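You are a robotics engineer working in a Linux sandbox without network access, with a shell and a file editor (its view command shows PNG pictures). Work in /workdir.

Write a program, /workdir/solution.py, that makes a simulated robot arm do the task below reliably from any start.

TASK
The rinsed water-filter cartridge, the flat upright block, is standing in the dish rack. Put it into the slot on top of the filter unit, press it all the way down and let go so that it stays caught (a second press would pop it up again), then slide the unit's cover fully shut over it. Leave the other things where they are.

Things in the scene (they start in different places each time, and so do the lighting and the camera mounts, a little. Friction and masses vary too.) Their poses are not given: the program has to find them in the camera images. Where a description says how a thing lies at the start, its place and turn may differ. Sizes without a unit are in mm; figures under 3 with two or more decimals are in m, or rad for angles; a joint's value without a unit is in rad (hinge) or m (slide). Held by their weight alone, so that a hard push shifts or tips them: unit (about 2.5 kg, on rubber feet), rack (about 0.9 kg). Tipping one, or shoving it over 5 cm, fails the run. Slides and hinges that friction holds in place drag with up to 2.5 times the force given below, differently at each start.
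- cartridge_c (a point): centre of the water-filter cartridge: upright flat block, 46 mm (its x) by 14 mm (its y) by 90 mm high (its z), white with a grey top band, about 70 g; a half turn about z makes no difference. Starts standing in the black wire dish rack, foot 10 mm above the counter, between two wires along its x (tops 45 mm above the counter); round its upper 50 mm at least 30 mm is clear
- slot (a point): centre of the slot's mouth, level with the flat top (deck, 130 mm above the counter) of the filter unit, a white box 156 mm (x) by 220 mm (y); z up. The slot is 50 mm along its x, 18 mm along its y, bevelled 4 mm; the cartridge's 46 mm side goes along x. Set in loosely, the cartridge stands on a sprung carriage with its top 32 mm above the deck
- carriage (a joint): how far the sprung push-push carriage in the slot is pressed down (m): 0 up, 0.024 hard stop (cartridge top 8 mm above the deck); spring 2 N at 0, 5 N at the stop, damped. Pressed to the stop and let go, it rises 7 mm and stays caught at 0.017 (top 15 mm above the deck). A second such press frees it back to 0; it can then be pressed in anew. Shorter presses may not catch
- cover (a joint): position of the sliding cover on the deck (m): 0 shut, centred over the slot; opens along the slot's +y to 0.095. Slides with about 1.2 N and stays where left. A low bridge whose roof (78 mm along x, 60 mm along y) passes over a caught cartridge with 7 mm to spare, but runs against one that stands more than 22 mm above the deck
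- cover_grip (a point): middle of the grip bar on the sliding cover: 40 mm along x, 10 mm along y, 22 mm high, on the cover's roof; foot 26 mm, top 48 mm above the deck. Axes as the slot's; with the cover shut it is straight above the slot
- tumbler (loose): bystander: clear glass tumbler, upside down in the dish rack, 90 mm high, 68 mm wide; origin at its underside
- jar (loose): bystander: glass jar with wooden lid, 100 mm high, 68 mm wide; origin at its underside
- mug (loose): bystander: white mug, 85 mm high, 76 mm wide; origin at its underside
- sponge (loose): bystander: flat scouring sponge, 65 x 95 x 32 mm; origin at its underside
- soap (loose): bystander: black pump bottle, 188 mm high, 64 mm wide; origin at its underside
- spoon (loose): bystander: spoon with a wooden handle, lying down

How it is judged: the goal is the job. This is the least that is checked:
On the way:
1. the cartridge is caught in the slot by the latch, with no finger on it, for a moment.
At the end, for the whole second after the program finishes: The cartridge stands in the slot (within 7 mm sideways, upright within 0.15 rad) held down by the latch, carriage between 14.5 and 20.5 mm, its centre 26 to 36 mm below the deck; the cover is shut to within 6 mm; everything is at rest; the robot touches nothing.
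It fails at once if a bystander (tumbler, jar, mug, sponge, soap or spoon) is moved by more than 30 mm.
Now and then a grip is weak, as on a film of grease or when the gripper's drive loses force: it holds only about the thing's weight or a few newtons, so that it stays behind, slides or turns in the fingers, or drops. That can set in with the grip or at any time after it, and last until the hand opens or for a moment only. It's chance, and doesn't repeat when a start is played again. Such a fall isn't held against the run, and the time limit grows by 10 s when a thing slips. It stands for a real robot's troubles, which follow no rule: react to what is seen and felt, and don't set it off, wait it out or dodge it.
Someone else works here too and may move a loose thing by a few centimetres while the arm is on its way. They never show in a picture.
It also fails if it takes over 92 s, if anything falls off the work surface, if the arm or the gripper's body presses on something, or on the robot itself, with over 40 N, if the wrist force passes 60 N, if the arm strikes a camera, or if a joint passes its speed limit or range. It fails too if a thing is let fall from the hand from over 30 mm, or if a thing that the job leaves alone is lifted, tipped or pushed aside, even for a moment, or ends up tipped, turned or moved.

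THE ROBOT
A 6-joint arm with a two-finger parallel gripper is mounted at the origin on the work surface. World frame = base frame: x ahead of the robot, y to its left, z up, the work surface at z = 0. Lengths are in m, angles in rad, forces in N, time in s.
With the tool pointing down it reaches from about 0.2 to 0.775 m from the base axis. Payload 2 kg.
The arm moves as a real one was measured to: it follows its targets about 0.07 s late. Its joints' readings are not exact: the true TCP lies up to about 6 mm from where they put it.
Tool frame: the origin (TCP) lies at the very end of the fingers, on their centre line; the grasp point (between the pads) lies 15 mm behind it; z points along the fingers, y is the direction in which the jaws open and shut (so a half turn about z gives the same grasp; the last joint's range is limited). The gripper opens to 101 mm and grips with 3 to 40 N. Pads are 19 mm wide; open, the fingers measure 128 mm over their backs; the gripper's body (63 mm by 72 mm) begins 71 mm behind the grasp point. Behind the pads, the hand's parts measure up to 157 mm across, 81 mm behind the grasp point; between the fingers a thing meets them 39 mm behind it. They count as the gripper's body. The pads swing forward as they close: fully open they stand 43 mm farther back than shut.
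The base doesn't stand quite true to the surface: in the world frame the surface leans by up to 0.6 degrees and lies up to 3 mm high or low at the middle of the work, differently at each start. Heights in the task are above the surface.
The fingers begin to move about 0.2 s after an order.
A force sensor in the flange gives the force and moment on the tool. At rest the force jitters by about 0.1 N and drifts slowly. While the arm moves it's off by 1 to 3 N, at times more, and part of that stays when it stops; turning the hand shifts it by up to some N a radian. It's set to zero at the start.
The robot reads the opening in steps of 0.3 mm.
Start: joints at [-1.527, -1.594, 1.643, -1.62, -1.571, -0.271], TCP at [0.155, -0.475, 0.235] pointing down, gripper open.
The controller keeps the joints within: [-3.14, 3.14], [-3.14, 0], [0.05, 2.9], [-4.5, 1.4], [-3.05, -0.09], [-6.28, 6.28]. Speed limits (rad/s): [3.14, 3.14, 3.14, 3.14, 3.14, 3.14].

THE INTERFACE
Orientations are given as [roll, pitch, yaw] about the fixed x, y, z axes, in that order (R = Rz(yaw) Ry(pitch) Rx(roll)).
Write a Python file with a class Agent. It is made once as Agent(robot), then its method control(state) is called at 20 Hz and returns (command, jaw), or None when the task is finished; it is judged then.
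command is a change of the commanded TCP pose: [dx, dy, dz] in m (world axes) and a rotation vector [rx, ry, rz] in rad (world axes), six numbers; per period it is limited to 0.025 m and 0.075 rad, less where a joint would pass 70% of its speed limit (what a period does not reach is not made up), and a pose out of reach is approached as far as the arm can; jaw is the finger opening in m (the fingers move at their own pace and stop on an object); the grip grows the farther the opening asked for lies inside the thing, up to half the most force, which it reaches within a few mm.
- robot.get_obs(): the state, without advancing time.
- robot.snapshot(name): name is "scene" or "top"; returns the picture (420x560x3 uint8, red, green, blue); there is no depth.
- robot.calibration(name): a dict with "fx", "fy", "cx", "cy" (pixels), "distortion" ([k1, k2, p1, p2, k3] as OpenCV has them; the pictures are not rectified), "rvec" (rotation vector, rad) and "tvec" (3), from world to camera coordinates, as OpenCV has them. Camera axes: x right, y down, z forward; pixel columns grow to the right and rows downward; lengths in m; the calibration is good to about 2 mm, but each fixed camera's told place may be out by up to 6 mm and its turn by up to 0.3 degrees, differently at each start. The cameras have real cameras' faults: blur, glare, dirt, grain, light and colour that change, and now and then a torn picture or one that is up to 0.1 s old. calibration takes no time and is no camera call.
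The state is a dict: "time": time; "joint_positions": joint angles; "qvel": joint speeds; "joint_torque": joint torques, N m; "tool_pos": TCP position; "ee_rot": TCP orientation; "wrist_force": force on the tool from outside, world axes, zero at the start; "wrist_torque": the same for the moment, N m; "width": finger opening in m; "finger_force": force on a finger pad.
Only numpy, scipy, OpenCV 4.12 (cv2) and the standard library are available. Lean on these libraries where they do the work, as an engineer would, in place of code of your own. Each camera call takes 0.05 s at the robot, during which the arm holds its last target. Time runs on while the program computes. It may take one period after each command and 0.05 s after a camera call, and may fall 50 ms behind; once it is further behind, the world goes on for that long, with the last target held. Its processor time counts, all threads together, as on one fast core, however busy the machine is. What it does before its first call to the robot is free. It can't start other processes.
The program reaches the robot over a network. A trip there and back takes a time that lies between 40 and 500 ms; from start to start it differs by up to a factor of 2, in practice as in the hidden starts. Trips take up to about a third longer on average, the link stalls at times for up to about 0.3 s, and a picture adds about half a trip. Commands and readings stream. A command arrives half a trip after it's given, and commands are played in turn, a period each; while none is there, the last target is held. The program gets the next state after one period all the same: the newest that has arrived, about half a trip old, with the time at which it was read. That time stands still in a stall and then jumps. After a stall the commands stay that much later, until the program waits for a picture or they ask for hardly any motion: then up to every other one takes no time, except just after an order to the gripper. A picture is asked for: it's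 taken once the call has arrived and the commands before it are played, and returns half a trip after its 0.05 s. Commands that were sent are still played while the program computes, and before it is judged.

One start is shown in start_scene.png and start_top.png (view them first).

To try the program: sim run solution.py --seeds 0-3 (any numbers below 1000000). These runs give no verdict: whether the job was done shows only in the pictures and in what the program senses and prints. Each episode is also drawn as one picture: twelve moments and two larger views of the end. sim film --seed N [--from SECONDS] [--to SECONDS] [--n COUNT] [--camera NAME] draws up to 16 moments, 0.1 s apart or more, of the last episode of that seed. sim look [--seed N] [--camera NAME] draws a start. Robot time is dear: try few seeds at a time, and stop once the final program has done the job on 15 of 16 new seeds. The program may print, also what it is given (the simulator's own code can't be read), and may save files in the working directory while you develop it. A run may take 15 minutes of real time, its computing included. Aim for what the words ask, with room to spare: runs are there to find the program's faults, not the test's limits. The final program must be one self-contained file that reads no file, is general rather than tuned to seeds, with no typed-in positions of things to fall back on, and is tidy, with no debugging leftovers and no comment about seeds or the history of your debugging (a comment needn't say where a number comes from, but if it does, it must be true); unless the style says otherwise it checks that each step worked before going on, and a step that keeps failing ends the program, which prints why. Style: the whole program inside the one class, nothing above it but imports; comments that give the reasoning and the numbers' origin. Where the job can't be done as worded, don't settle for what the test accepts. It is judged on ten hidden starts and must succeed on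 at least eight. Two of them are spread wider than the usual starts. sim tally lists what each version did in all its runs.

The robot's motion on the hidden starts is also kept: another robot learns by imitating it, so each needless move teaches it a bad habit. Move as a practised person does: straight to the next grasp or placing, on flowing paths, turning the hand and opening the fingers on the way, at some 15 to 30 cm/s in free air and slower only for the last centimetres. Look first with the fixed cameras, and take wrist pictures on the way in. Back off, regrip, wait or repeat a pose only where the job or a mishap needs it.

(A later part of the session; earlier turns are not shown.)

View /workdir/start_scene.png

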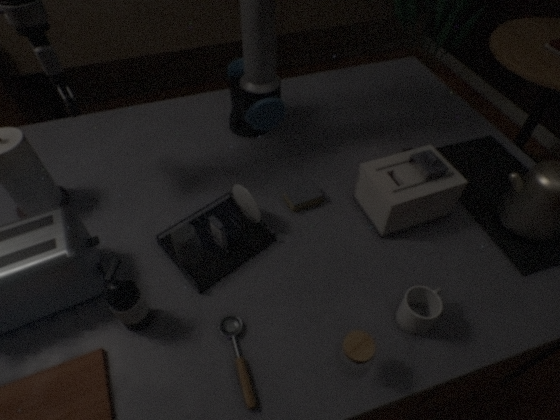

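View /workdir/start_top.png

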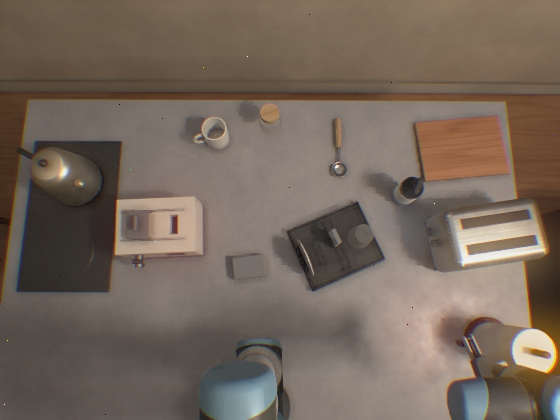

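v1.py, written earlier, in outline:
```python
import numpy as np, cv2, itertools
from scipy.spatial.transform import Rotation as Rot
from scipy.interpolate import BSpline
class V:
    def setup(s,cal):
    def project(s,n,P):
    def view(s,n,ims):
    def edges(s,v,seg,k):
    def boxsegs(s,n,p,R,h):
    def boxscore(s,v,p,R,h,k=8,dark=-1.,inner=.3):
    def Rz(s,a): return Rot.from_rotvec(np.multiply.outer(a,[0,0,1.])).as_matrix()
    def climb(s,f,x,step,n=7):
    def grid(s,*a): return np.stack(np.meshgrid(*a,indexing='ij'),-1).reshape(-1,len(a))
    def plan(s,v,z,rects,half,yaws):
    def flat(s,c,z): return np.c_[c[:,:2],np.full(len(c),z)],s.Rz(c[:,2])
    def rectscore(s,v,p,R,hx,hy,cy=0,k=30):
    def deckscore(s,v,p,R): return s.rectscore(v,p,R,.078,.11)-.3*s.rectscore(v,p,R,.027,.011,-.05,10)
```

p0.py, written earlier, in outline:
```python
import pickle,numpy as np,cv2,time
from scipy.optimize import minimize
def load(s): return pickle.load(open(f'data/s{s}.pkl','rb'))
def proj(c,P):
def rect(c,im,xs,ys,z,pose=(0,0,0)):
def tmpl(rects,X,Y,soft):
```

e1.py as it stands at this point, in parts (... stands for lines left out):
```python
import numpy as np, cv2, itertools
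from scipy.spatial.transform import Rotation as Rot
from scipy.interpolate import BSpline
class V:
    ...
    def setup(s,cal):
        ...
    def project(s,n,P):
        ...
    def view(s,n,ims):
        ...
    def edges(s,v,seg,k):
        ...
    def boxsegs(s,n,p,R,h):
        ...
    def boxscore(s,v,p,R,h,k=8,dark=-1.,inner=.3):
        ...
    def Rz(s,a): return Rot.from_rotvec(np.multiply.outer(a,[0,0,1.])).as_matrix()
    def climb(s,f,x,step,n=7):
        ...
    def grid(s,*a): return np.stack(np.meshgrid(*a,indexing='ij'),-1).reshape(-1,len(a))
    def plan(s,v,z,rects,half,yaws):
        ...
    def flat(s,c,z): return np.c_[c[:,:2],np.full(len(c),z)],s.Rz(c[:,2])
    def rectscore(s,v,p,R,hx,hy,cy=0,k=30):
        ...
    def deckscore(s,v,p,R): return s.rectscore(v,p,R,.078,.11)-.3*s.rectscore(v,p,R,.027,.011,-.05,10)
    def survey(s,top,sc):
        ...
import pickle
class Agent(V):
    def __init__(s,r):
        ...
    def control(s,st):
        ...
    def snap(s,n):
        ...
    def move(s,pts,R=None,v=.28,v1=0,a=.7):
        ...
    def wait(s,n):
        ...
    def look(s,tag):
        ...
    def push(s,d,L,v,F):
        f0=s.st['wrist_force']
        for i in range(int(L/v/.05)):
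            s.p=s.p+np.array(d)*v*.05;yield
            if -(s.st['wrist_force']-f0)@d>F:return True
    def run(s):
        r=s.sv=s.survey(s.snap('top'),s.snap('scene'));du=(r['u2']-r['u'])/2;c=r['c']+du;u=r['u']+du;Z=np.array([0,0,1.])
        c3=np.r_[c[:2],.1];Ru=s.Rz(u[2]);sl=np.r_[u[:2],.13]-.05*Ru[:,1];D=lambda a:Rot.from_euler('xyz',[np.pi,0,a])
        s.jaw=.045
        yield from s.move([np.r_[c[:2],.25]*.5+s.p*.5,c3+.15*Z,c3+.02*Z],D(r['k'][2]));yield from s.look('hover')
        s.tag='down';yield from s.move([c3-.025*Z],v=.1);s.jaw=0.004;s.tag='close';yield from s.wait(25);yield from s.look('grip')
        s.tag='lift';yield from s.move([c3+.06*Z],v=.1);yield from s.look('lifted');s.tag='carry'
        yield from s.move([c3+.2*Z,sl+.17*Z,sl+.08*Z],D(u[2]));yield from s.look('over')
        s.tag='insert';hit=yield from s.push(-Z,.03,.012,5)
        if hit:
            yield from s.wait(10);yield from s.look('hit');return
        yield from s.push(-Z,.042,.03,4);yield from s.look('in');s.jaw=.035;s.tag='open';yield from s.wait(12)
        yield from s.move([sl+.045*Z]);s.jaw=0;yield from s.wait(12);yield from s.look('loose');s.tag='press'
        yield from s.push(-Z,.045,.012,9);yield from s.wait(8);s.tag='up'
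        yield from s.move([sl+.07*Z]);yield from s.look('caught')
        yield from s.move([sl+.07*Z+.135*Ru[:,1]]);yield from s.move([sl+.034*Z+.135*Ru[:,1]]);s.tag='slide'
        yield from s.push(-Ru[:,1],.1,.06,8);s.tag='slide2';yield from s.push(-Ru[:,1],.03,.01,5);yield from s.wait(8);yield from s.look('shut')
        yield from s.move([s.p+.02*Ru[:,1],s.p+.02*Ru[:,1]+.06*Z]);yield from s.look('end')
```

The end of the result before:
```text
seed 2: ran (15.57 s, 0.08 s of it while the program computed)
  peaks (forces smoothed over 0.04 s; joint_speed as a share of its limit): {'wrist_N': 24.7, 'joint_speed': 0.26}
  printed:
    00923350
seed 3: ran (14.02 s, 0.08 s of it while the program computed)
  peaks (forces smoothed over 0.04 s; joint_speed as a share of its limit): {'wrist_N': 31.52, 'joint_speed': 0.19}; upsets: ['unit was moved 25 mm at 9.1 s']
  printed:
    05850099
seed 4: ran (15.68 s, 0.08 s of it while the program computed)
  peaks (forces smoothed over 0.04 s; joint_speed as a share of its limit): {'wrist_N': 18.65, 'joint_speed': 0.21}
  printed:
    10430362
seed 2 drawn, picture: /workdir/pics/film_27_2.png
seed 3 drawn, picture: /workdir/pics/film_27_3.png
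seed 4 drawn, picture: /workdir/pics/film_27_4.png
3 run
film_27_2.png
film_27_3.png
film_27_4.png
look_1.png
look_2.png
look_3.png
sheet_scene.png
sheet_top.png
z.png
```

```bash
cd /workdir; cat > sh.py <<'E'
import sys,pickle;from v1 import *
np.set_printoptions(precision=1,suppress=True,linewidth=200)
def crop(s,n,im,p,r=45,k=3):
    c=s.project(n,p);t=cv2.getRectSubPix(im,(2*r,2*r),(round(c[0])+.5,round(c[1])+.5)).astype(np.float32);t*=240/np.percentile(t,99.5)
    return np.clip(cv2.resize(t,None,fx=k,fy=k,interpolation=cv2.INTER_CUBIC),0,255).astype(np.uint8)[...,::-1].copy()
if __name__=='__main__':
  rows=[]
  for k in sys.argv[1:]:
    d=pickle.load(open(f'data/e{k}.pkl','rb'));s=V();s.setup(d['cal'])
    for cam in('scene','top'):
        rows.append(np.hstack([crop(s,n,im,st['tool_pos'],44,3) for t,n,im,st in d['shots'][2:12] if n==cam]))
  cv2.imwrite('pics/z.png',np.vstack(rows))
  for t,p,j,st in d['log'][::2]:print(t,'%.2f'%st['time'],p*1e3,(st['tool_pos']-p)*1e3,st['wrist_force'],st['wrist_torque']*100,'%.1f %.1f'%(st['width']*1e3,st['finger_force']))
E
python3 sh.py 00923350 05850099 10430362
```

View /workdir/pics/z.png

View /workdir/pics/film_27_4.png

```text
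 0.00 [ 156.2 -473.7  235. ] [-1.4 -1.7 -0. ] [0. 0. 0.] [ 0.2 -0.3  1.4] 100.8 0.0
 0.65 [ 159.9 -469.3  235.1] [-5.1 -6.1 -0.1] [-0.   0.1  0. ] [-0.5 -2.7  0.1] 100.8 0.0
 0.75 [ 168.6 -458.9  235.4] [-13.  -15.6  -0.4] [ 0.3  0.  -0.2] [-1.6 -2.5 -1.1] 100.8 0.0
 0.84 [ 181.7 -443.1  235.8] [-23.9 -28.7  -0.8] [ 0.5 -0.5 -0.3] [-7.7  4.2  0.3] 100.8 0.0
 0.95 [ 198.8 -422.7  236.3] [-35.7 -42.8  -1.2] [-0.1 -0.8 -0.7] [-13.3  10.6  -1.4] 96.0 0.0
 1.05 [ 216.5 -401.4  236.8] [-44.1 -52.9  -1.4] [0.3 0.1 0.7] [-12.1   8.   -0.6] 86.8 0.0
 1.14 [ 234.2 -380.1  237.3] [-48.7 -58.6  -1.5] [-0.6  0.3  0. ] [-8.   7.3  0.7] 75.3 0.0
 1.25 [ 252.  -358.8  237.7] [-47.7 -57.4  -1.2] [ 0.9 -0.1  0.3] [ 0.3 -1.1  0.2] 58.7 0.0
 1.32 [ 269.7 -337.5  238. ] [-52.1 -62.7  -1.1] [ 1.1 -0.5 -0.2] [-1.7 -1.7  0.6] 46.3 0.0
 1.44 [ 287.4 -316.3  238.3] [-49.3 -59.3  -0.9] [ 3.   1.3 -0.8] [ 24.1 -21.   -0.4] 45.0 0.0
 1.54 [ 305.2 -295.   238.5] [-50.5 -60.8  -0.7] [ 0.6 -1.5 -1.1] [-3.9  0.4  0.7] 45.0 0.0
 1.65 [ 322.9 -273.7  238.5] [-49.1 -59.1  -0.3] [ 0.6 -2.1 -0.3] [-4.2 -6.1  0.7] 45.0 0.0
 1.74 [ 340.7 -252.4  238.4] [-50.6 -60.9  -0. ] [ 1.4 -1.3 -0.8] [-4.  -3.5 -0.1] 45.0 0.0
 1.84 [ 358.4 -231.1  238.1] [-50.6 -60.9   0.4] [ 2.2 -0.9  0.1] [-3.4 -1.3  0.9] 45.0 0.0
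 1.93 [ 376.1 -209.8  237.7] [-53.5 -64.5   0.9] [ 2.4 -1.4  0.6] [-2.1 -3.9  1.2] 45.0 0.0
 2.03 [ 393.9 -188.6  237. ] [-52.1 -62.7   1.4] [ 1.5 -1.3  0.6] [-3.2 -4.3 -0.5] 45.0 0.0
 2.11 [ 411.6 -167.3  236.1] [-56.5 -68.    2.1] [ 1.  -1.3  0.3] [-2.5 -3.1 -0.1] 45.0 0.0
 2.24 [ 429.3 -146.   234.9] [-50.6 -60.9   2.7] [ 1.5 -1.4 -0.2] [-4.1 -6.2  2.1] 45.0 0.0
 2.34 [ 447.  -124.8  233.4] [-50.6 -60.9   3.6] [ 2.3 -1.5  0.2] [-5.4 -5.4  2.4] 45.0 0.0
 2.45 [ 464.7 -103.5  231.4] [-49.1 -59.1   4.5] [ 2.6 -2.1  0.9] [-5.2 -6.7  2.2] 45.0 0.0
 2.55 [482.4 -82.3 229. ] [-49.  -59.    5.6] [ 2.  -2.5 -0.1] [-7.3 -6.1  2.6] 45.0 0.0
 2.65 [500.  -61.2 226.1] [-48.9 -58.9   6.9] [ 2.6 -2.   1.4] [-4.6 -5.5  1.2] 45.0 0.0
 2.75 [517.6 -40.1 222.4] [-48.8 -58.8   8.6] [ 2.8 -2.   0.4] [ -7.4 -10.1   2. ] 45.0 0.0
 2.85 [535.1 -19.1 217.9] [-48.7 -58.6  10.6] [ 3.2 -1.4 -0.3] [-5.  -9.2  2.3] 45.0 0.0
 2.94 [552.5   1.8 212.3] [-49.9 -60.1  13.3] [ 3.6  0.4 -0.2] [ -5.6 -11.2   2.6] 45.0 0.0
 3.04 [569.6  22.4 205.3] [-49.5 -59.6  16.6] [ 3.4 -2.5 -1.2] [-8.1 -8.8  4.1] 45.0 0.0
 3.15 [586.4  42.5 196.3] [-47.3 -57.   20.5] [ 3.6 -1.3  0.8] [ -5.1 -10.9   2.7] 45.0 0.0
 3.24 [602.4  61.7 184.4] [-47.4 -57.1  27. ] [ 3.9 -1.4 -1.1] [ -5.7 -11.3   3. ] 45.0 0.0
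 3.31 [616.8  78.9 168.3] [-50.3 -60.6  38.5] [ 5.2 -2.4  1.8] [ -4.8 -12.9   4.2] 45.0 0.0
 3.45 [626.3  90.3 149.6] [-36.1 -43.6  44.3] [ 5.9 -2.3  0.8] [ -3.7 -12.9   3.4] 45.0 0.0
 3.55 [630.1  95.  133.6] [-24.2 -29.4  47.5] [ 4.8 -1.6  0.6] [ -0.9 -16.9   4.9] 45.0 0.0
 3.63 [631.   96.  123.5] [-13.6 -16.6  43.7] [ 5.5 -0.  -0.2] [  2.1 -21.8   5.7] 45.0 0.0
 3.73 [631.   96.1 120. ] [-4.8 -5.6 28.6] [ 6.2 -0.9  1. ] [  4.5 -21.8   4.7] 45.0 0.0
hover 3.83 [631.   96.1 120. ] [-1.2 -1.1 12.9] [ 5.2 -1.2  0.2] [  0.2 -18.4   2.9] 45.0 0.0
hover 3.95 [631.   96.1 120. ] [-0.3  0.   2.3] [ 4.  -1.6 -0.3] [ -6.3 -12.3   4.2] 45.0 0.0
down 4.70 [631.   96.1 116.6] [-0.  -0.   3.4] [ 5.  -1.9  0.6] [ -6.4 -13.1   4.2] 45.0 0.0
down 4.80 [631.   96.1 107.4] [ 0.   0.  12.6] [ 4.7 -1.9  0.5] [ -7.  -11.4   5.3] 45.0 0.0
down 4.89 [631.   96.1  97.5] [ 0.1 -0.  21.4] [ 5.1 -1.2  1.2] [ -5.3 -13.    4.1] 45.0 0.0
down 4.97 [631.   96.1  87.6] [ 0.2 -0.  26.4] [ 4.6 -1.5  0.8] [ -5.  -14.    2.7] 45.0 0.0
down 5.10 [631.   96.1  78.4] [ 0.   0.  23.5] [ 5.1 -0.5 -0.1] [ -4.9 -13.6   4.8] 45.0 0.0
down 5.20 [631.   96.1  75. ] [ 0. -0. 17.] [ 5.2 -1.8  0.3] [ -6.3 -14.2   5.2] 45.0 0.0
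close 5.29 [631.   96.1  75. ] [-0. -0.  8.] [ 5.  -1.4  0.9] [ -6.  -14.    3.5] 45.0 0.0
close 5.40 [631.   96.1  75. ] [-0.2  0.   0.9] [ 4.8 -0.8 -0.3] [ -4.2 -14.8   1.9] 45.0 0.0
close 5.50 [631.   96.1  75. ] [-0.1  0.  -0.2] [ 5.1 -1.1  0.7] [ -4.6 -12.7   3.8] 45.0 0.0
close 5.59 [631.   96.1  75. ] [-0. -0. -0.] [ 5.2 -0.9  0.5] [ -4.6 -17.    3.8] 44.7 0.0
close 5.68 [631.   96.1  75. ] [ 0. -0.  0.] [ 4.9 -0.9  0.3] [ -3.9 -14.    2.9] 33.5 0.0
close 5.76 [631.   96.1  75. ] [-0. -0.  0.] [ 4.9 -0.8  0.2] [ -6.  -14.    4.5] 24.2 0.0
close 5.90 [631.   96.1  75. ] [ 0.1 -0.   0.1] [ 5.4 -1.3  1.8] [ -6.6 -22.8   2.2] 13.4 17.8
close 6.00 [631.   96.1  75. ] [ 0.1 -0.   0.1] [ 5.2 -1.2  1.4] [ -7.  -19.    3.9] 13.4 17.8
close 6.10 [631.   96.1  75. ] [ 0.1 -0.   0.1] [ 5.  -1.   1.4] [ -6.4 -18.    3.2] 13.4 17.8
close 6.20 [631.   96.1  75. ] [ 0.1 -0.   0.1] [ 5.2 -1.1  1.6] [ -6.9 -17.9   3.9] 13.4 17.8
close 6.29 [631.   96.1  75. ] [ 0.1 -0.   0.1] [ 5.  -1.2  1.5] [ -5.5 -18.8   2.5] 13.4 17.8
close 6.39 [631.   96.1  75. ] [ 0.1 -0.   0.1] [ 5.1 -1.2  1.6] [ -5.4 -18.2   3.8] 13.4 17.8
grip 6.48 [631.   96.1  75. ] [ 0.1 -0.   0.1] [ 5.  -1.2  1.4] [ -7.3 -17.9   4.9] 13.4 17.8
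grip 6.60 [631.   96.1  75. ] [ 0.1 -0.   0.1] [ 5.1 -1.1  1.6] [ -6.3 -18.3   2.1] 13.4 17.8
lift 6.70 [631.   96.1  75.9] [ 0.1 -0.  -0.7] [ 5.1 -1.3  1.5] [ -7.  -18.7   2.2] 13.4 17.8
lift 7.33 [631.   96.1  82.7] [ 0.1 -0.  -7.6] [ 5.2 -1.2  1.6] [ -8.4 -17.3   5.3] 13.4 17.8
lift 7.42 [631.   96.1  92.7] [ -0.   -0.  -17.4] [ 4.7 -1.3 -0.5] [ -4.7 -11.5   2.7] 13.4 17.6
lift 7.53 [631.   96.1 102.6] [ -0.3  -0.  -23.6] [ 4.9 -1.3 -1.8] [ -4.7 -14.4   4.9] 13.4 17.6
lift 7.63 [631.   96.1 112.5] [  0.1  -0.  -25.4] [ 5.  -1.5 -1.5] [ -4.4 -19.7   4.6] 13.4 17.6
lift 7.72 [631.   96.1 122.5] [ -0.1  -0.  -27.7] [ 5.4 -1.2 -1.4] [ -4.8 -13.9   3.5] 13.4 17.6
lift 7.83 [631.   96.1 132.4] [ -0.    0.  -27.6] [ 5.6 -1.9 -1.2] [ -4.9 -15.1   4. ] 13.4 17.6
lift 7.90 [631.   96.1 142.3] [ -0.   -0.  -30.1] [ 5.3 -0.6 -1.1] [ -6.6 -13.3   4. ] 13.4 17.6
lift 8.03 [631.   96.1 152.3] [ -0.   -0.  -26.8] [ 5.3 -0.7 -0.9] [ -3.9 -15.5   4. ] 13.4 17.6
lift 8.12 [631.   96.1 159.1] [ -0.    0.  -24.6] [ 5.  -2.1 -1.6] [ -5.6 -13.9   3.6] 13.4 17.6
lifted 8.23 [631.   96.1 160. ] [ -0.   -0.  -14.7] [ 5.7 -1.2 -0.7] [ -4.4 -14.8   3.3] 13.4 17.6
lifted 8.32 [631.   96.1 160. ] [ 0.  -0.  -5.9] [ 4.5 -0.9 -0.5] [ -5.7 -11.3   2.2] 13.4 17.6
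carry 8.43 [631.   96.1 161.4] [ 0.2  0.  -1.6] [ 5.  -1.1 -0.6] [ -3.5 -14.5   3. ] 13.4 17.6
carry 9.03 [630.9  95.7 167.9] [ 0.1  0.4 -7.9] [ 5.2 -1.6 -1.3] [ -5.2 -14.8   3.6] 13.4 17.6
carry 9.13 [629.9  92.8 181.4] [  1.1   3.3 -21.4] [ 5.2 -1.5 -1.7] [ -5.4 -13.6   3.7] 13.4 17.6
carry 9.22 [626.7  83.7 200. ] [  4.1  12.3 -37.7] [ 5.7 -1.6 -1.2] [ -4.9 -16.9   3.2] 13.4 17.6
carry 9.32 [620.5  65.9 219.3] [ 10.   29.4 -49.9] [ 5.  -1.  -1.9] [ -0.8 -16.    2.7] 13.4 17.6
carry 9.42 [612.8  43.8 234.6] [ 16.4  47.8 -50.8] [ 4.8 -0.1 -1.5] [  7.5 -17.9   2.9] 13.4 17.6
carry 9.53 [604.5  19.8 246.1] [ 20.9  60.2 -41.9] [ 5.8 -0.4 -0.9] [ 14.3 -19.4   3.9] 13.4 17.6
carry 9.63 [595.7  -5.3 254.9] [ 22.6  64.6 -30.7] [ 6.3 -0.4  0.2] [  1.1 -19.1   2.6] 13.4 17.6
carry 9.73 [586.8 -30.9 261.5] [ 23.6  67.4 -23.2] [ 4.7 -1.6 -0.3] [ -1.3 -15.2   4.2] 13.4 17.6
carry 9.82 [577.8 -56.9 266.4] [ 24.9  71.1 -18.2] [ 4.8 -1.8 -0.3] [ -2.6 -13.9   3.9] 13.4 17.6
carry 9.93 [568.6 -83.2 269.8] [ 24.5  69.9 -12.7] [ 5.2 -2.4 -0.1] [ -4.4 -13.5   3.4] 13.4 17.6
carry 10.03 [ 559.4 -109.5  271.7] [24.7 70.5 -8.5] [ 3.9 -1.5 -1. ] [ -1.8 -14.3   1.9] 13.4 17.6
carry 10.12 [ 550.2 -135.9  272.3] [25.5 73.  -5. ] [ 4.5 -0.8  0.1] [ -5.4 -10.8   3.9] 13.4 17.6
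carry 10.22 [ 541.1 -162.3  271.5] [25.6 73.2 -1.2] [ 5.3  0.3 -0. ] [ -2.8 -12.7   2.7] 13.4 17.6
carry 10.33 [ 531.9 -188.6  269.1] [24.8 70.9  2.8] [ 3.9 -1.2 -1. ] [ -3.  -12.1   2.4] 13.4 17.6
carry 10.43 [ 522.8 -214.8  265.1] [24.7 70.6  7. ] [ 4.  -0.3 -0.3] [ -4.  -11.4   1.3] 13.4 17.6
carry 10.52 [ 513.8 -240.5  258.8] [26.  74.4 12.4] [ 4.3 -0.8 -1.8] [ -2.1 -10.7   2.7] 13.4 17.6
carry 10.63 [ 505.2 -265.3  249.4] [24.  68.6 18.6] [ 3.9 -2.3 -1.2] [ -6.  -13.1   3.2] 13.4 17.6
carry 10.72 [ 498.3 -285.   236.7] [23.3 66.5 27.5] [ 4.6 -2.5 -1. ] [ -6.8 -12.8   4.5] 13.4 17.6
carry 10.83 [ 494.7 -295.5  223.4] [16.6 47.2 32.8] [ 5.2 -2.  -0.7] [ -8.8 -10.2   4.5] 13.4 17.6
carry 10.93 [ 493.6 -298.5  213.5] [ 9.4 26.5 32.1] [ 4.9 -1.6 -0.6] [-22.   -6.8   1.5] 13.4 17.6
carry 11.03 [ 493.6 -298.7  210. ] [ 3.4  9.8 22.5] [ 4.7 -2.3  0.7] [-26.7  -5.9   3.2] 13.4 17.6
over 11.13 [ 493.6 -298.7  210. ] [0.5 1.9 9.9] [ 3.9 -1.9 -0.3] [-19.3  -5.7   3.2] 13.4 17.6
over 11.22 [ 493.6 -298.7  210. ] [-0.2  0.2  2.3] [ 3.9 -1.7 -0.2] [ -9.  -10.1   3.9] 13.4 17.6
insert 11.82 [ 493.6 -298.7  208.8] [-0.   0.   1.1] [ 4.1 -1.1  0. ] [ -4.1 -11.4   2.1] 13.4 17.6
insert 11.92 [ 493.6 -298.7  207.6] [-0.   0.   2.3] [ 4.1 -1.1  0.1] [ -3.8 -11.7   3.8] 13.4 17.6
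insert 12.03 [ 493.6 -298.7  206.4] [-0.  -0.   2.9] [ 4.5 -1.4  0. ] [ -3.4 -11.    2.5] 13.4 17.6
insert 12.13 [ 493.6 -298.7  205.2] [-0.  0.  3.] [ 4.6 -1.2 -0. ] [ -3.5 -11.8   4.4] 13.4 17.6
insert 12.22 [ 493.6 -298.7  204. ] [-0.   0.   3.2] [ 4.7 -1.  -0.5] [ -4.1 -13.3   3.2] 13.4 17.6
insert 12.30 [ 493.6 -298.7  202.8] [-0.   0.   3.5] [ 4.8 -1.4 -0.4] [ -5.8 -14.4   4.5] 13.4 17.6
insert 12.39 [ 493.6 -298.7  201.6] [-0.   0.   3.6] [ 4.7 -1.   0.5] [ -3.5 -12.9   4. ] 13.4 17.6
insert 12.52 [ 493.6 -298.7  200.4] [-0.   0.   3.5] [ 4.9 -1.1 -0.2] [ -3.3 -12.9   3.1] 13.4 17.6
insert 12.62 [ 493.6 -298.7  199.2] [-0.   0.   3.6] [ 4.6 -0.8  0.1] [ -3.6 -12.3   4.6] 13.4 17.6
insert 12.72 [ 493.6 -298.7  198. ] [-0.   0.   3.5] [ 4.6 -1.2  0.3] [ -4.6 -13.3   2. ] 13.4 17.6
insert 12.82 [ 493.6 -298.7  196.8] [-0.   0.   3.6] [ 4.8 -1.5  0.1] [ -5.2 -12.5   3.6] 13.4 17.6
insert 12.93 [ 493.6 -298.7  195.6] [-0.   0.   3.4] [ 4.  -1.6  0.2] [ -5.6 -11.5   3.1] 13.4 17.6
insert 13.03 [ 493.6 -298.7  194.4] [-0.   0.   3.5] [ 4.3 -1.6  0.2] [ -5.8 -10.    3.3] 13.4 17.6
insert 13.12 [ 493.6 -298.7  193.8] [ 0. -0.  3.] [ 4.8 -1.4  4.6] [ -3.9 -21.4   3.3] 13.4 18.3
insert 13.21 [ 493.6 -298.7  193.8] [ 0.4 -0.2  2.6] [ 5.1  0.  12. ] [ 32.4 -11.9   4.1] 13.4 19.2
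insert 13.32 [ 493.6 -298.7  193.8] [ 0.7 -0.5  2.1] [ 6.5 -0.1 19.2] [ 23.5 -55.2   9.5] 13.4 20.2
insert 13.43 [ 493.6 -298.7  193.8] [ 0.9 -0.6  1.9] [ 6.6 -0.2 19.5] [ 20.4 -61.7   9.4] 13.4 20.3
insert 13.53 [ 493.6 -298.7  193.8] [ 0.9 -0.6  1.9] [ 6.6 -0.5 19.4] [ 19.2 -61.9   9.9] 13.4 20.3
hit 13.60 [ 493.6 -298.7  193.8] [ 0.9 -0.6  1.9] [ 6.5 -0.4 19.5] [ 18.8 -62.5   9.5] 13.4 20.3
hit 13.73 [ 493.6 -298.7  193.8] [ 0.9 -0.6  1.9] [ 6.6 -0.4 19.3] [ 19.2 -62.2  10. ] 13.4 20.3
```

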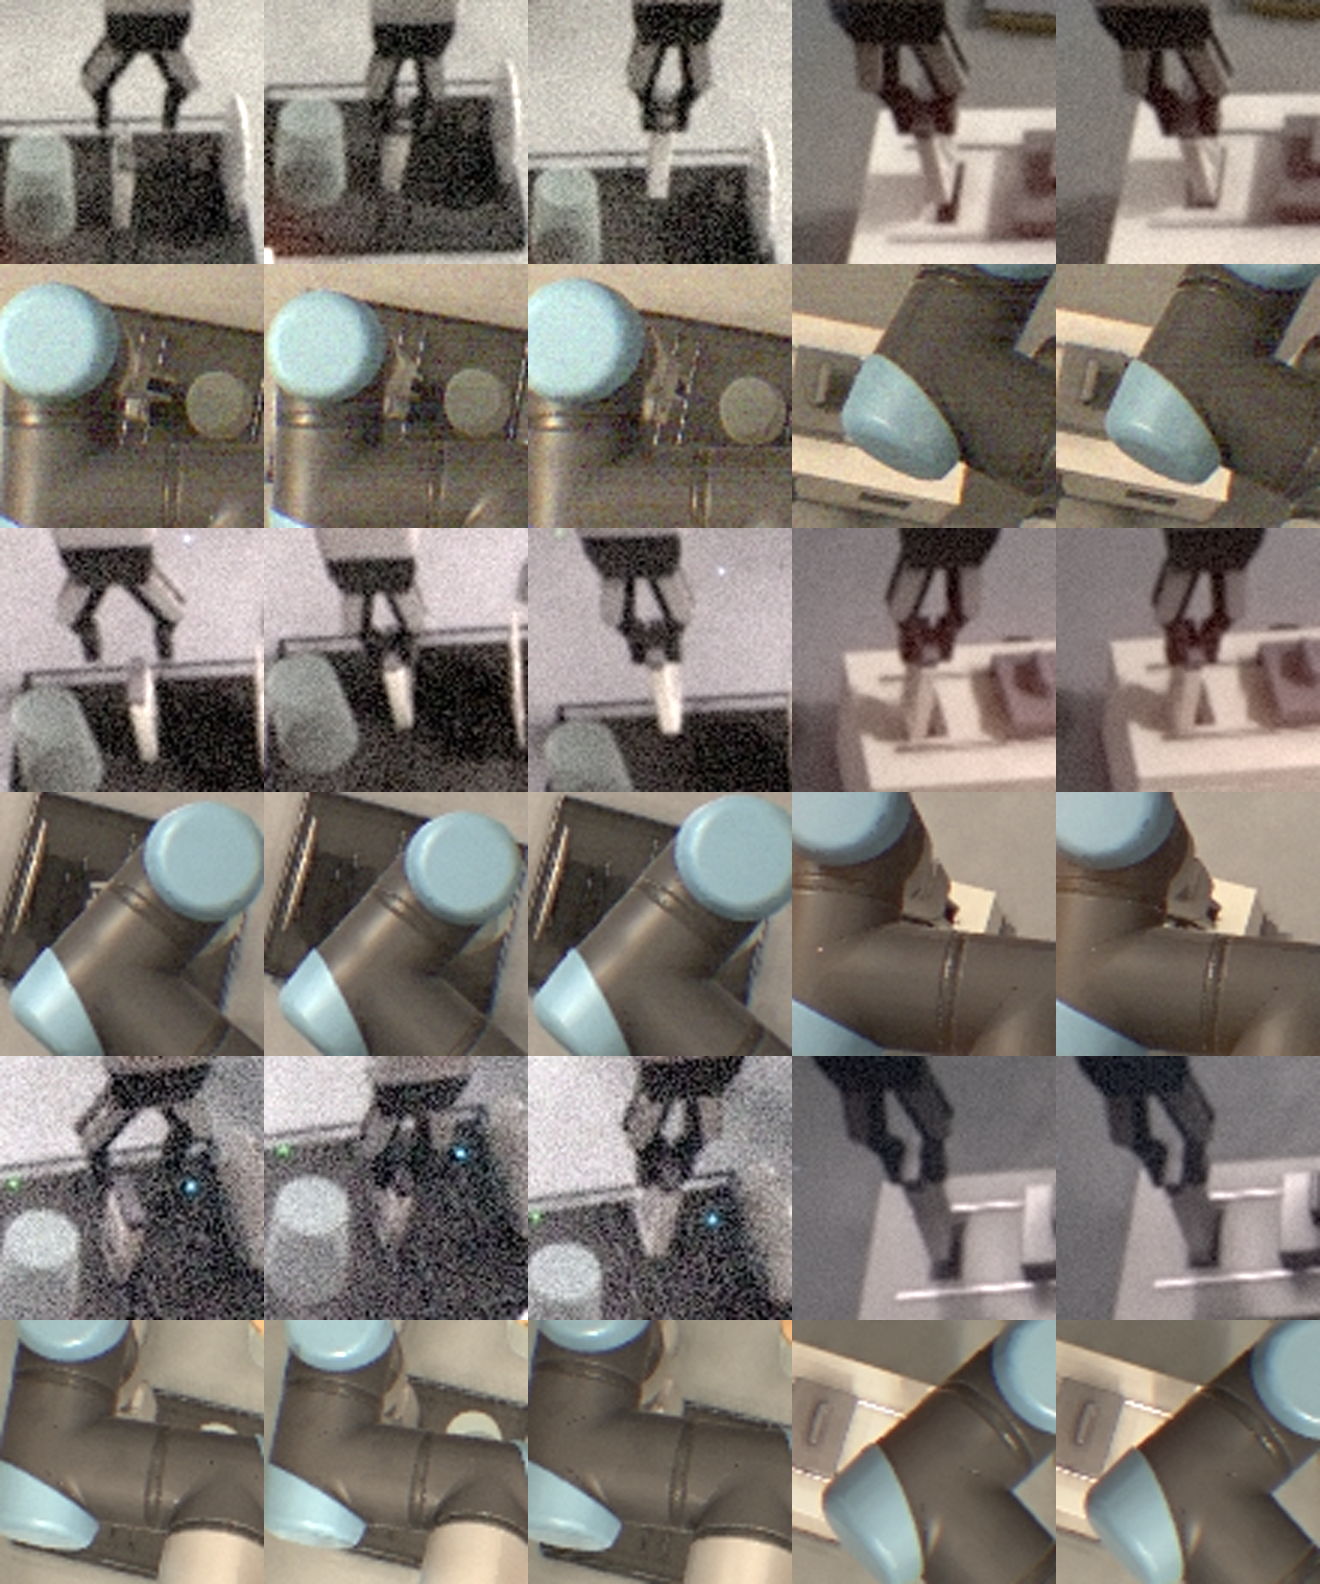

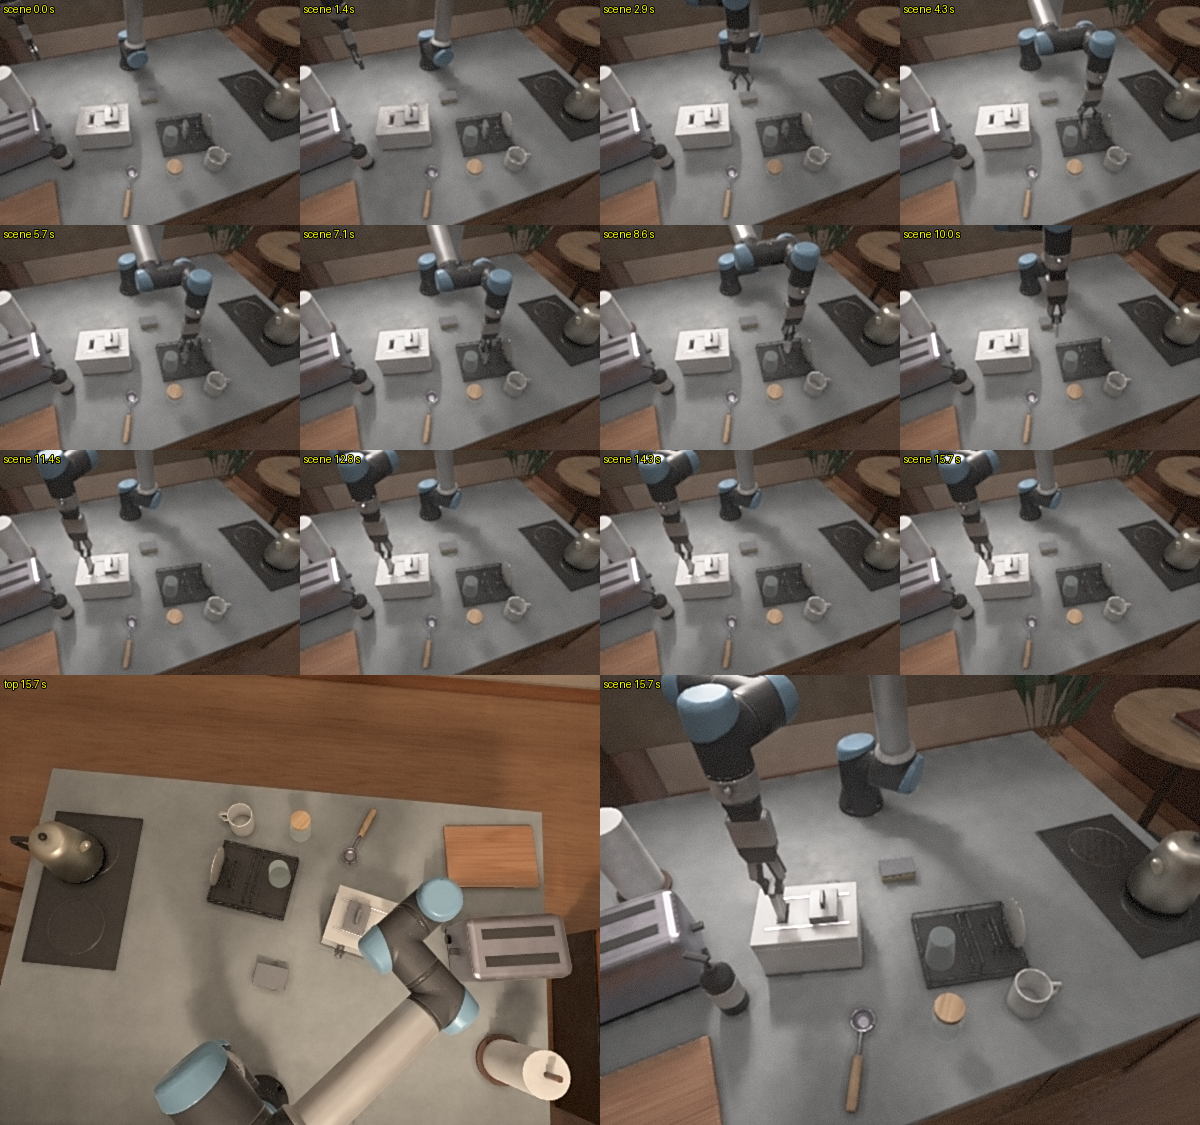

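```bash
cd /workdir; python3 - <<'E'
t=open('e1.py').read().split('    def run(s):')[0].replace('data/e%s','data/h%s')
open('e2.py','w').write(t+'''    def run(s):
        s.sv=None
        for i in range(3):s.snap('scene')
        p=np.array([.70,-.1,.47]);e=s.cal['scene']['eye']-p;e/=np.linalg.norm(e);z=np.array([0,0,-1.]);z-=e*(z@e);z/=np.linalg.norm(z)
        R=Rot.from_matrix(np.c_[e,np.cross(z,e),z]);p=p+.06*z
        for w,a in((.045,0),(.014,0),(0,0),(.014,np.pi/2)):
            s.jaw=w;p=p+[0,0,.001];yield from s.move([p],R*Rot.from_rotvec([0,0,a]),v=.25 if w==.045 else .0005);s.tag=str((w,a));yield from s.wait(8)
            for i in range(6):s.snap('scene')
''')
E
sim run e2.py --seeds 8; python3 - <<'E'
import pickle;from v1 import *
d=pickle.load(open('data/h09542694.pkl','rb'));s=V();s.setup(d['cal']);T=[]
for j in range(4):
    S=d['shots'][3+6*j:9+6*j];st=S[-1][3];im=np.mean([x[2] for x in S],0).astype(np.float32);R=Rot.from_euler('xyz',st['ee_rot']).as_matrix();print(st['width'])
    g=s.grid(np.arange(-880,80)/4000,np.arange(-240,240)/4000).reshape(960,480,2)
    P=st['tool_pos']+g[...,:1]*R[:,2]+g[...,1:]*R[:,1 if j<3 else 0]
    t=cv2.remap(im,s.project('scene',P).astype(np.float32),None,cv2.INTER_CUBIC);t=np.clip(t*200/np.percentile(t,90),0,255).astype(np.uint8)[...,::-1].copy()
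    t[::40,::4]=t[::4,::40]=(0,0,255);T.append(t)
cv2.imwrite('pics/z.png',np.hstack(T))
E
```

View /workdir/pics/z.png

```text
seed 8: ran (23.39 s)
  peaks (forces smoothed over 0.04 s; joint_speed as a share of its limit): {'wrist_N': 2.81, 'joint_speed': 0.36}
  printed:
    09542694
seed 8 drawn, picture: /workdir/pics/film_28_8.png
1 run
0.044979
0.014036
-0.0
0.014036
```

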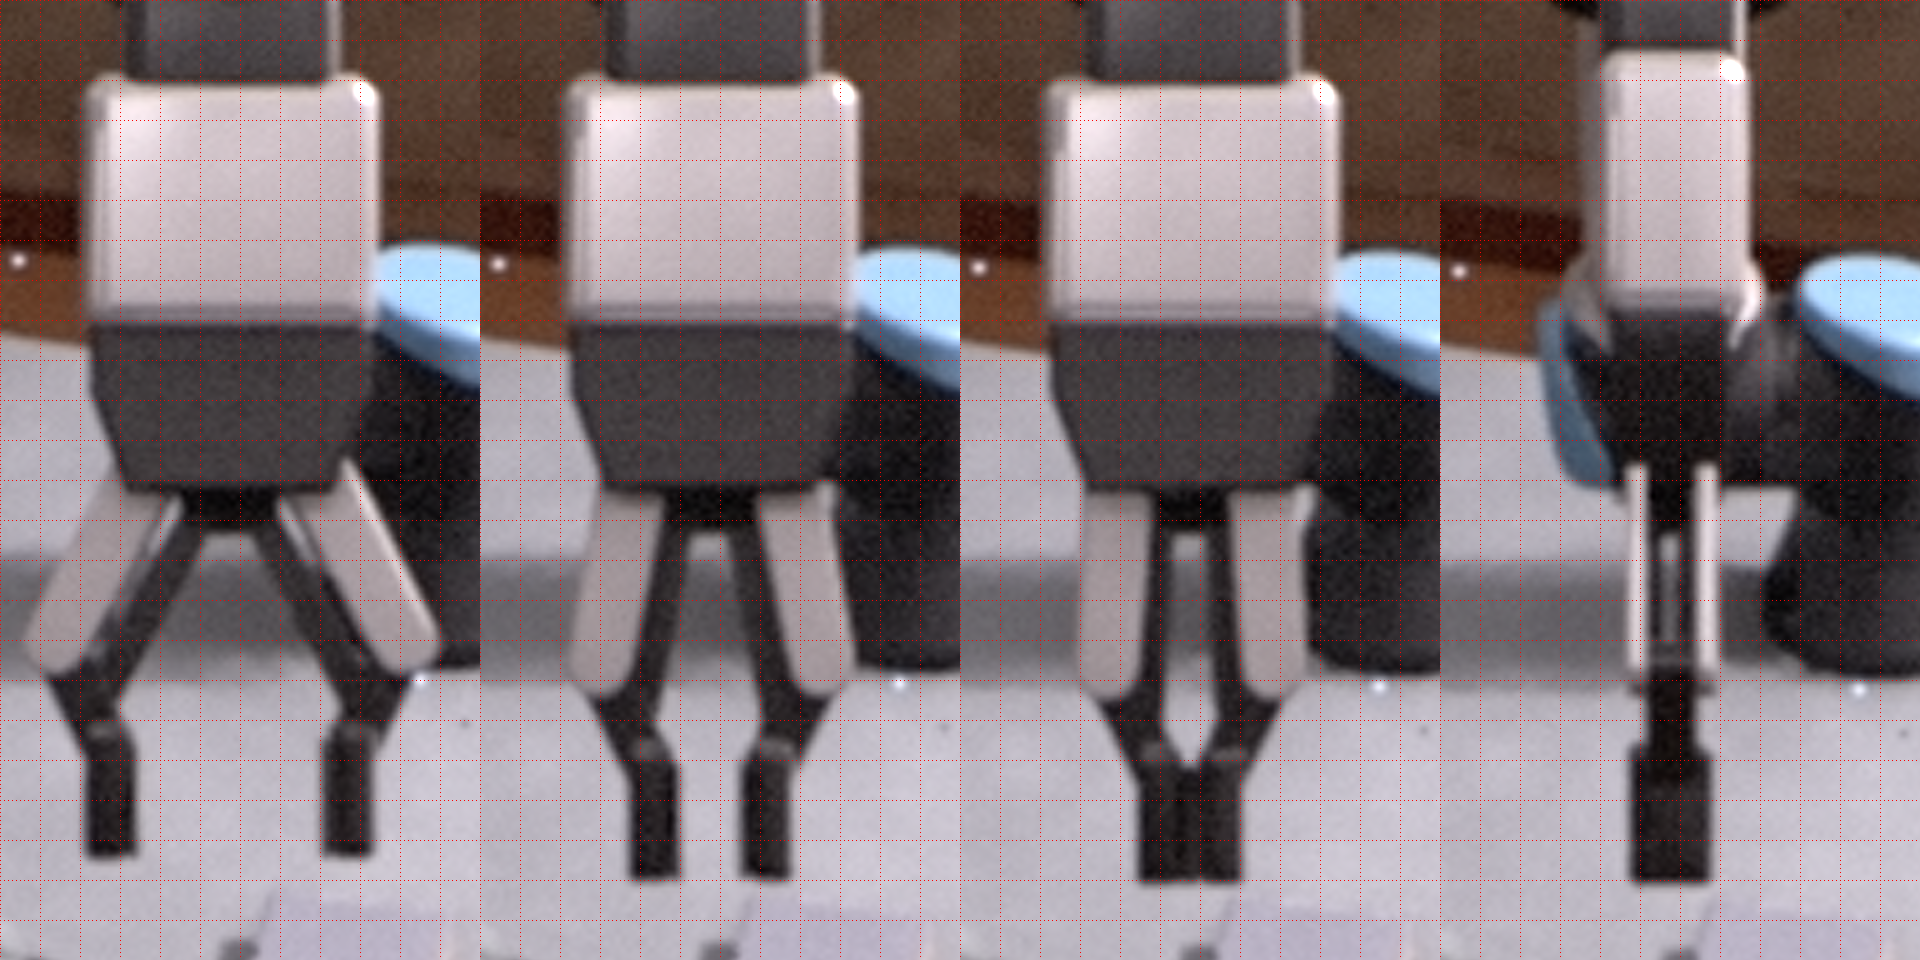

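```bash
cd /workdir; cat > t5.py <<'E'
from v1 import *; from p0 import load
for i in range(24):
    d=load(i)
    for n in('top','scene'):
        G=[cv2.GaussianBlur(x.astype(np.float32).mean(2),(0,0),1) for x in d['im'][n]];M=np.median(G,0)
        for j,g in enumerate(G):
            sh=[np.array(cv2.minMaxLoc(cv2.matchTemplate(g[y-3:y+33],M[y:y+30,40:-40],cv2.TM_CCOEFF_NORMED))[3])-[40,3] for y in range(5,385,30)]
            if np.abs(sh).max()>0:print(i,n,j,np.array(sh).T.tolist())
E
python3 t5.py
cat > t6.py <<'E'
from v1 import *; import pickle; from sh import crop
def parts(w):
    y=w/2*1e3;b=55-np.sqrt(55**2-(y+3)**2);P=[]
    P+=[(6,1,[(-12,87),(12,87),(12,100),(-12,100)])]
    for s in(-1,1):
        for hx,dk,poly in[(10,1,[(y,b),(y+13,b),(y+13,b+31),(y,b+31)]),(6,1,[(y+2,b+31),(y+13,b+27),(y+23,b+45),(y+7,b+45)]),(6,1,[(y+7,b+45),(y+15,b+45),(11,92),(3,92)]),(11.5,0,[(y+13,b+46),(y+27,b+51),(25,107),(10,103)])]:
            P.append((hx,dk,[(s*a,h) for a,h in poly]))
    P.sort(key=lambda p:-p[1])
    return P+[(15,.85,[(s*a,h) for s in(-1,1) for a,h in((25.5,97),(34.5,123),(34.5,137))]),(17,0,[(s*35.5,h) for s in(-1,1) for h in(138,197)])]
def hand(s,v,p,R,w):
    c=s.project('scene',p-.07*R[:,2]).round().astype(int);r=60;o=c-r;T=np.zeros((8*r,8*r),np.float32)
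    for hx,dk,poly in parts(w):
        q=np.array([(x,a,-h) for a,h in poly for x in(-hx,hx)])/1e3@R.T+p
        cv2.fillConvexPoly(T,cv2.convexHull((((s.project('scene',q)-o+.5)*4-.5)*16).round().astype(np.int32)),-dk,shift=4)
    T=cv2.resize(T,None,fx=.25,fy=.25,interpolation=cv2.INTER_AREA);T0=T;T=cv2.GaussianBlur(T,(0,0),1.);hp=lambda i:i-cv2.GaussianBlur(i,(0,0),2.5)
    m=10;A=cv2.getRectSubPix(v['g'],(2*(r+m),)*2,tuple(c-.5));T=hp(T)
    S=cv2.matchTemplate(hp(A),T,cv2.TM_CCORR_NORMED,mask=cv2.dilate((abs(T)>.02).astype(np.float32),None));_,q,_,(x,y)=cv2.minMaxLoc(S[1:-1,1:-1]);x+=1;y+=1
    f=lambda a,b,c:.5*(a-c)/(a-2*b+c);sh=np.array([x-m+f(*S[y,x-1:x+2]),y-m+f(*S[y-1:y+2,x])])
    B=cv2.getRectSubPix(v['g'],(2*r,)*2,tuple(c-.5+sh));B=cv2.cvtColor(cv2.resize(cv2.normalize(B,None,0,255,cv2.NORM_MINMAX),None,fx=3,fy=3).astype(np.uint8),8)
    B[cv2.Canny((cv2.resize(T0,None,fx=3,fy=3)<-.45).astype(np.uint8)*255,50,100)>0]=(0,0,255)
    return sh,q,B
rows=[]
for k in '00923350 05850099 10430362'.split():
    d=pickle.load(open(f'data/e{k}.pkl','rb'));s=V();s.setup(d['cal']);T=[]
    for t,n,im,st in d['shots'][2:]:
        if n=='scene':
            sh,q,B=hand(s,s.view(n,[im]),st['tool_pos'],Rot.from_euler('xyz',st['ee_rot']).as_matrix(),st['width']);T.append(B);print(k,t,sh*10,round(q,2))
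    rows.append(np.hstack(T))
cv2.imwrite('pics/z.png',np.vstack(rows))
E
python3 t6.py
```

View /workdir/pics/z.png

```text
6 top 1 [[0, 0, 0, 0, 0, 0, 0, 0, 0, 0, 0, 0, 0], [0, 1, 0, 0, 0, 0, 0, 0, 0, 0, 0, 0, 0]]
6 top 2 [[0, 0, 0, 0, 0, 0, 0, 0, 0, 0, 0, 0, 0], [0, 0, 1, 0, 0, 0, 0, 0, 0, 0, 0, 0, 0]]
6 top 3 [[0, 0, 0, 0, 0, 0, 0, 0, 0, 0, 0, 0, 0], [0, 0, -1, 0, 0, 0, 0, 0, 0, 0, 0, 0, 0]]
11 top 0 [[18, 0, 1, 0, 0, 0, 0, 0, 0, 0, 0, 0, 0], [2, 0, 0, 0, 0, 0, 0, 0, 0, 0, -1, 0, 0]]
11 top 1 [[0, -1, 0, 0, 0, 0, 0, 0, 0, 0, 0, 0, 0], [0, 0, 0, 0, 0, 0, 0, 0, 0, 0, 0, 0, 0]]
11 top 2 [[0, -1, 0, 0, 0, 0, 0, 0, 0, 0, 0, 0, 0], [0, 0, 0, 0, 0, 0, 0, 0, 0, 0, 1, 0, 0]]
11 top 3 [[-32, 1, 1, 0, 0, 0, 0, 0, 0, 0, 0, 0, 0], [-1, 0, 1, 0, 0, 0, 0, 0, 0, 0, 1, 0, 0]]
14 top 1 [[0, 0, 0, 0, 0, 0, 0, 0, 0, 0, 0, 0, 0], [1, 0, 0, 0, 0, 0, 0, 0, 0, 0, 0, 0, 0]]
14 top 2 [[0, 0, 0, 0, 0, 0, 0, 0, 0, 0, 0, 0, 0], [1, 0, 0, 0, 0, 0, 0, 0, 0, 0, 0, 0, 0]]
14 top 3 [[0, -1, 0, 0, 0, 0, 0, 0, 0, 0, 0, 0, 0], [-1, 0, 0, 1, 0, 0, 0, 0, 0, 0, 0, 0, 0]]
20 top 1 [[0, 0, 0, 0, 0, 0, 0, 0, 0, 0, 0, 0, 0], [0, 0, -1, 0, 0, 0, 0, 0, 0, 0, 0, 0, 0]]
20 top 2 [[0, 0, 0, 0, 0, 0, 0, 0, 0, 0, 0, 0, 0], [-1, 1, 0, 0, 0, 0, 0, 0, 0, 0, 0, 0, 0]]
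20 top 3 [[0, 0, 0, 0, 0, 0, 0, 0, 0, 0, 0, 0, 0], [-1, -1, 2, 0, 0, 0, 0, 0, 0, 0, 0, 0, 0]]
22 top 0 [[-3, 0, 1, 0, 0, 0, 0, 0, 0, 0, 0, 0, 0], [-1, 0, 0, 0, 0, 0, 0, 0, 0, 0, 1, 0, 0]]
22 top 3 [[0, -1, -1, 0, 0, 0, 0, 0, 0, 0, -1, 0, 0], [0, 0, 0, 0, 0, 0, 0, 0, 0, 0, -3, 0, 0]]
00923350 hover [ 14.6 -16.4] 0.71
00923350 grip [ 16.9 -11.7] 0.65
00923350 lifted [ 17.6 -18.4] 0.75
00923350 over [ 17.2 -19.5] 0.67
00923350 hit [ 15.8 -19.1] 0.67
05850099 hover [ 0.9 -4.5] 0.8
05850099 grip [-1.9 -3.6] 0.65
05850099 lifted [-0.2 -8. ] 0.78
05850099 over [ 11.5 -14.2] 0.71
05850099 hit [ 12.4 -13.2] 0.7
10430362 hover [  4.3 -38.5] 0.6
10430362 grip [ 11.6 -41.1] 0.64
10430362 lifted [ 14.4 -46.5] 0.65
10430362 over [-11.4 -40.4] 0.66
10430362 hit [-13.1 -40.7] 0.65
```

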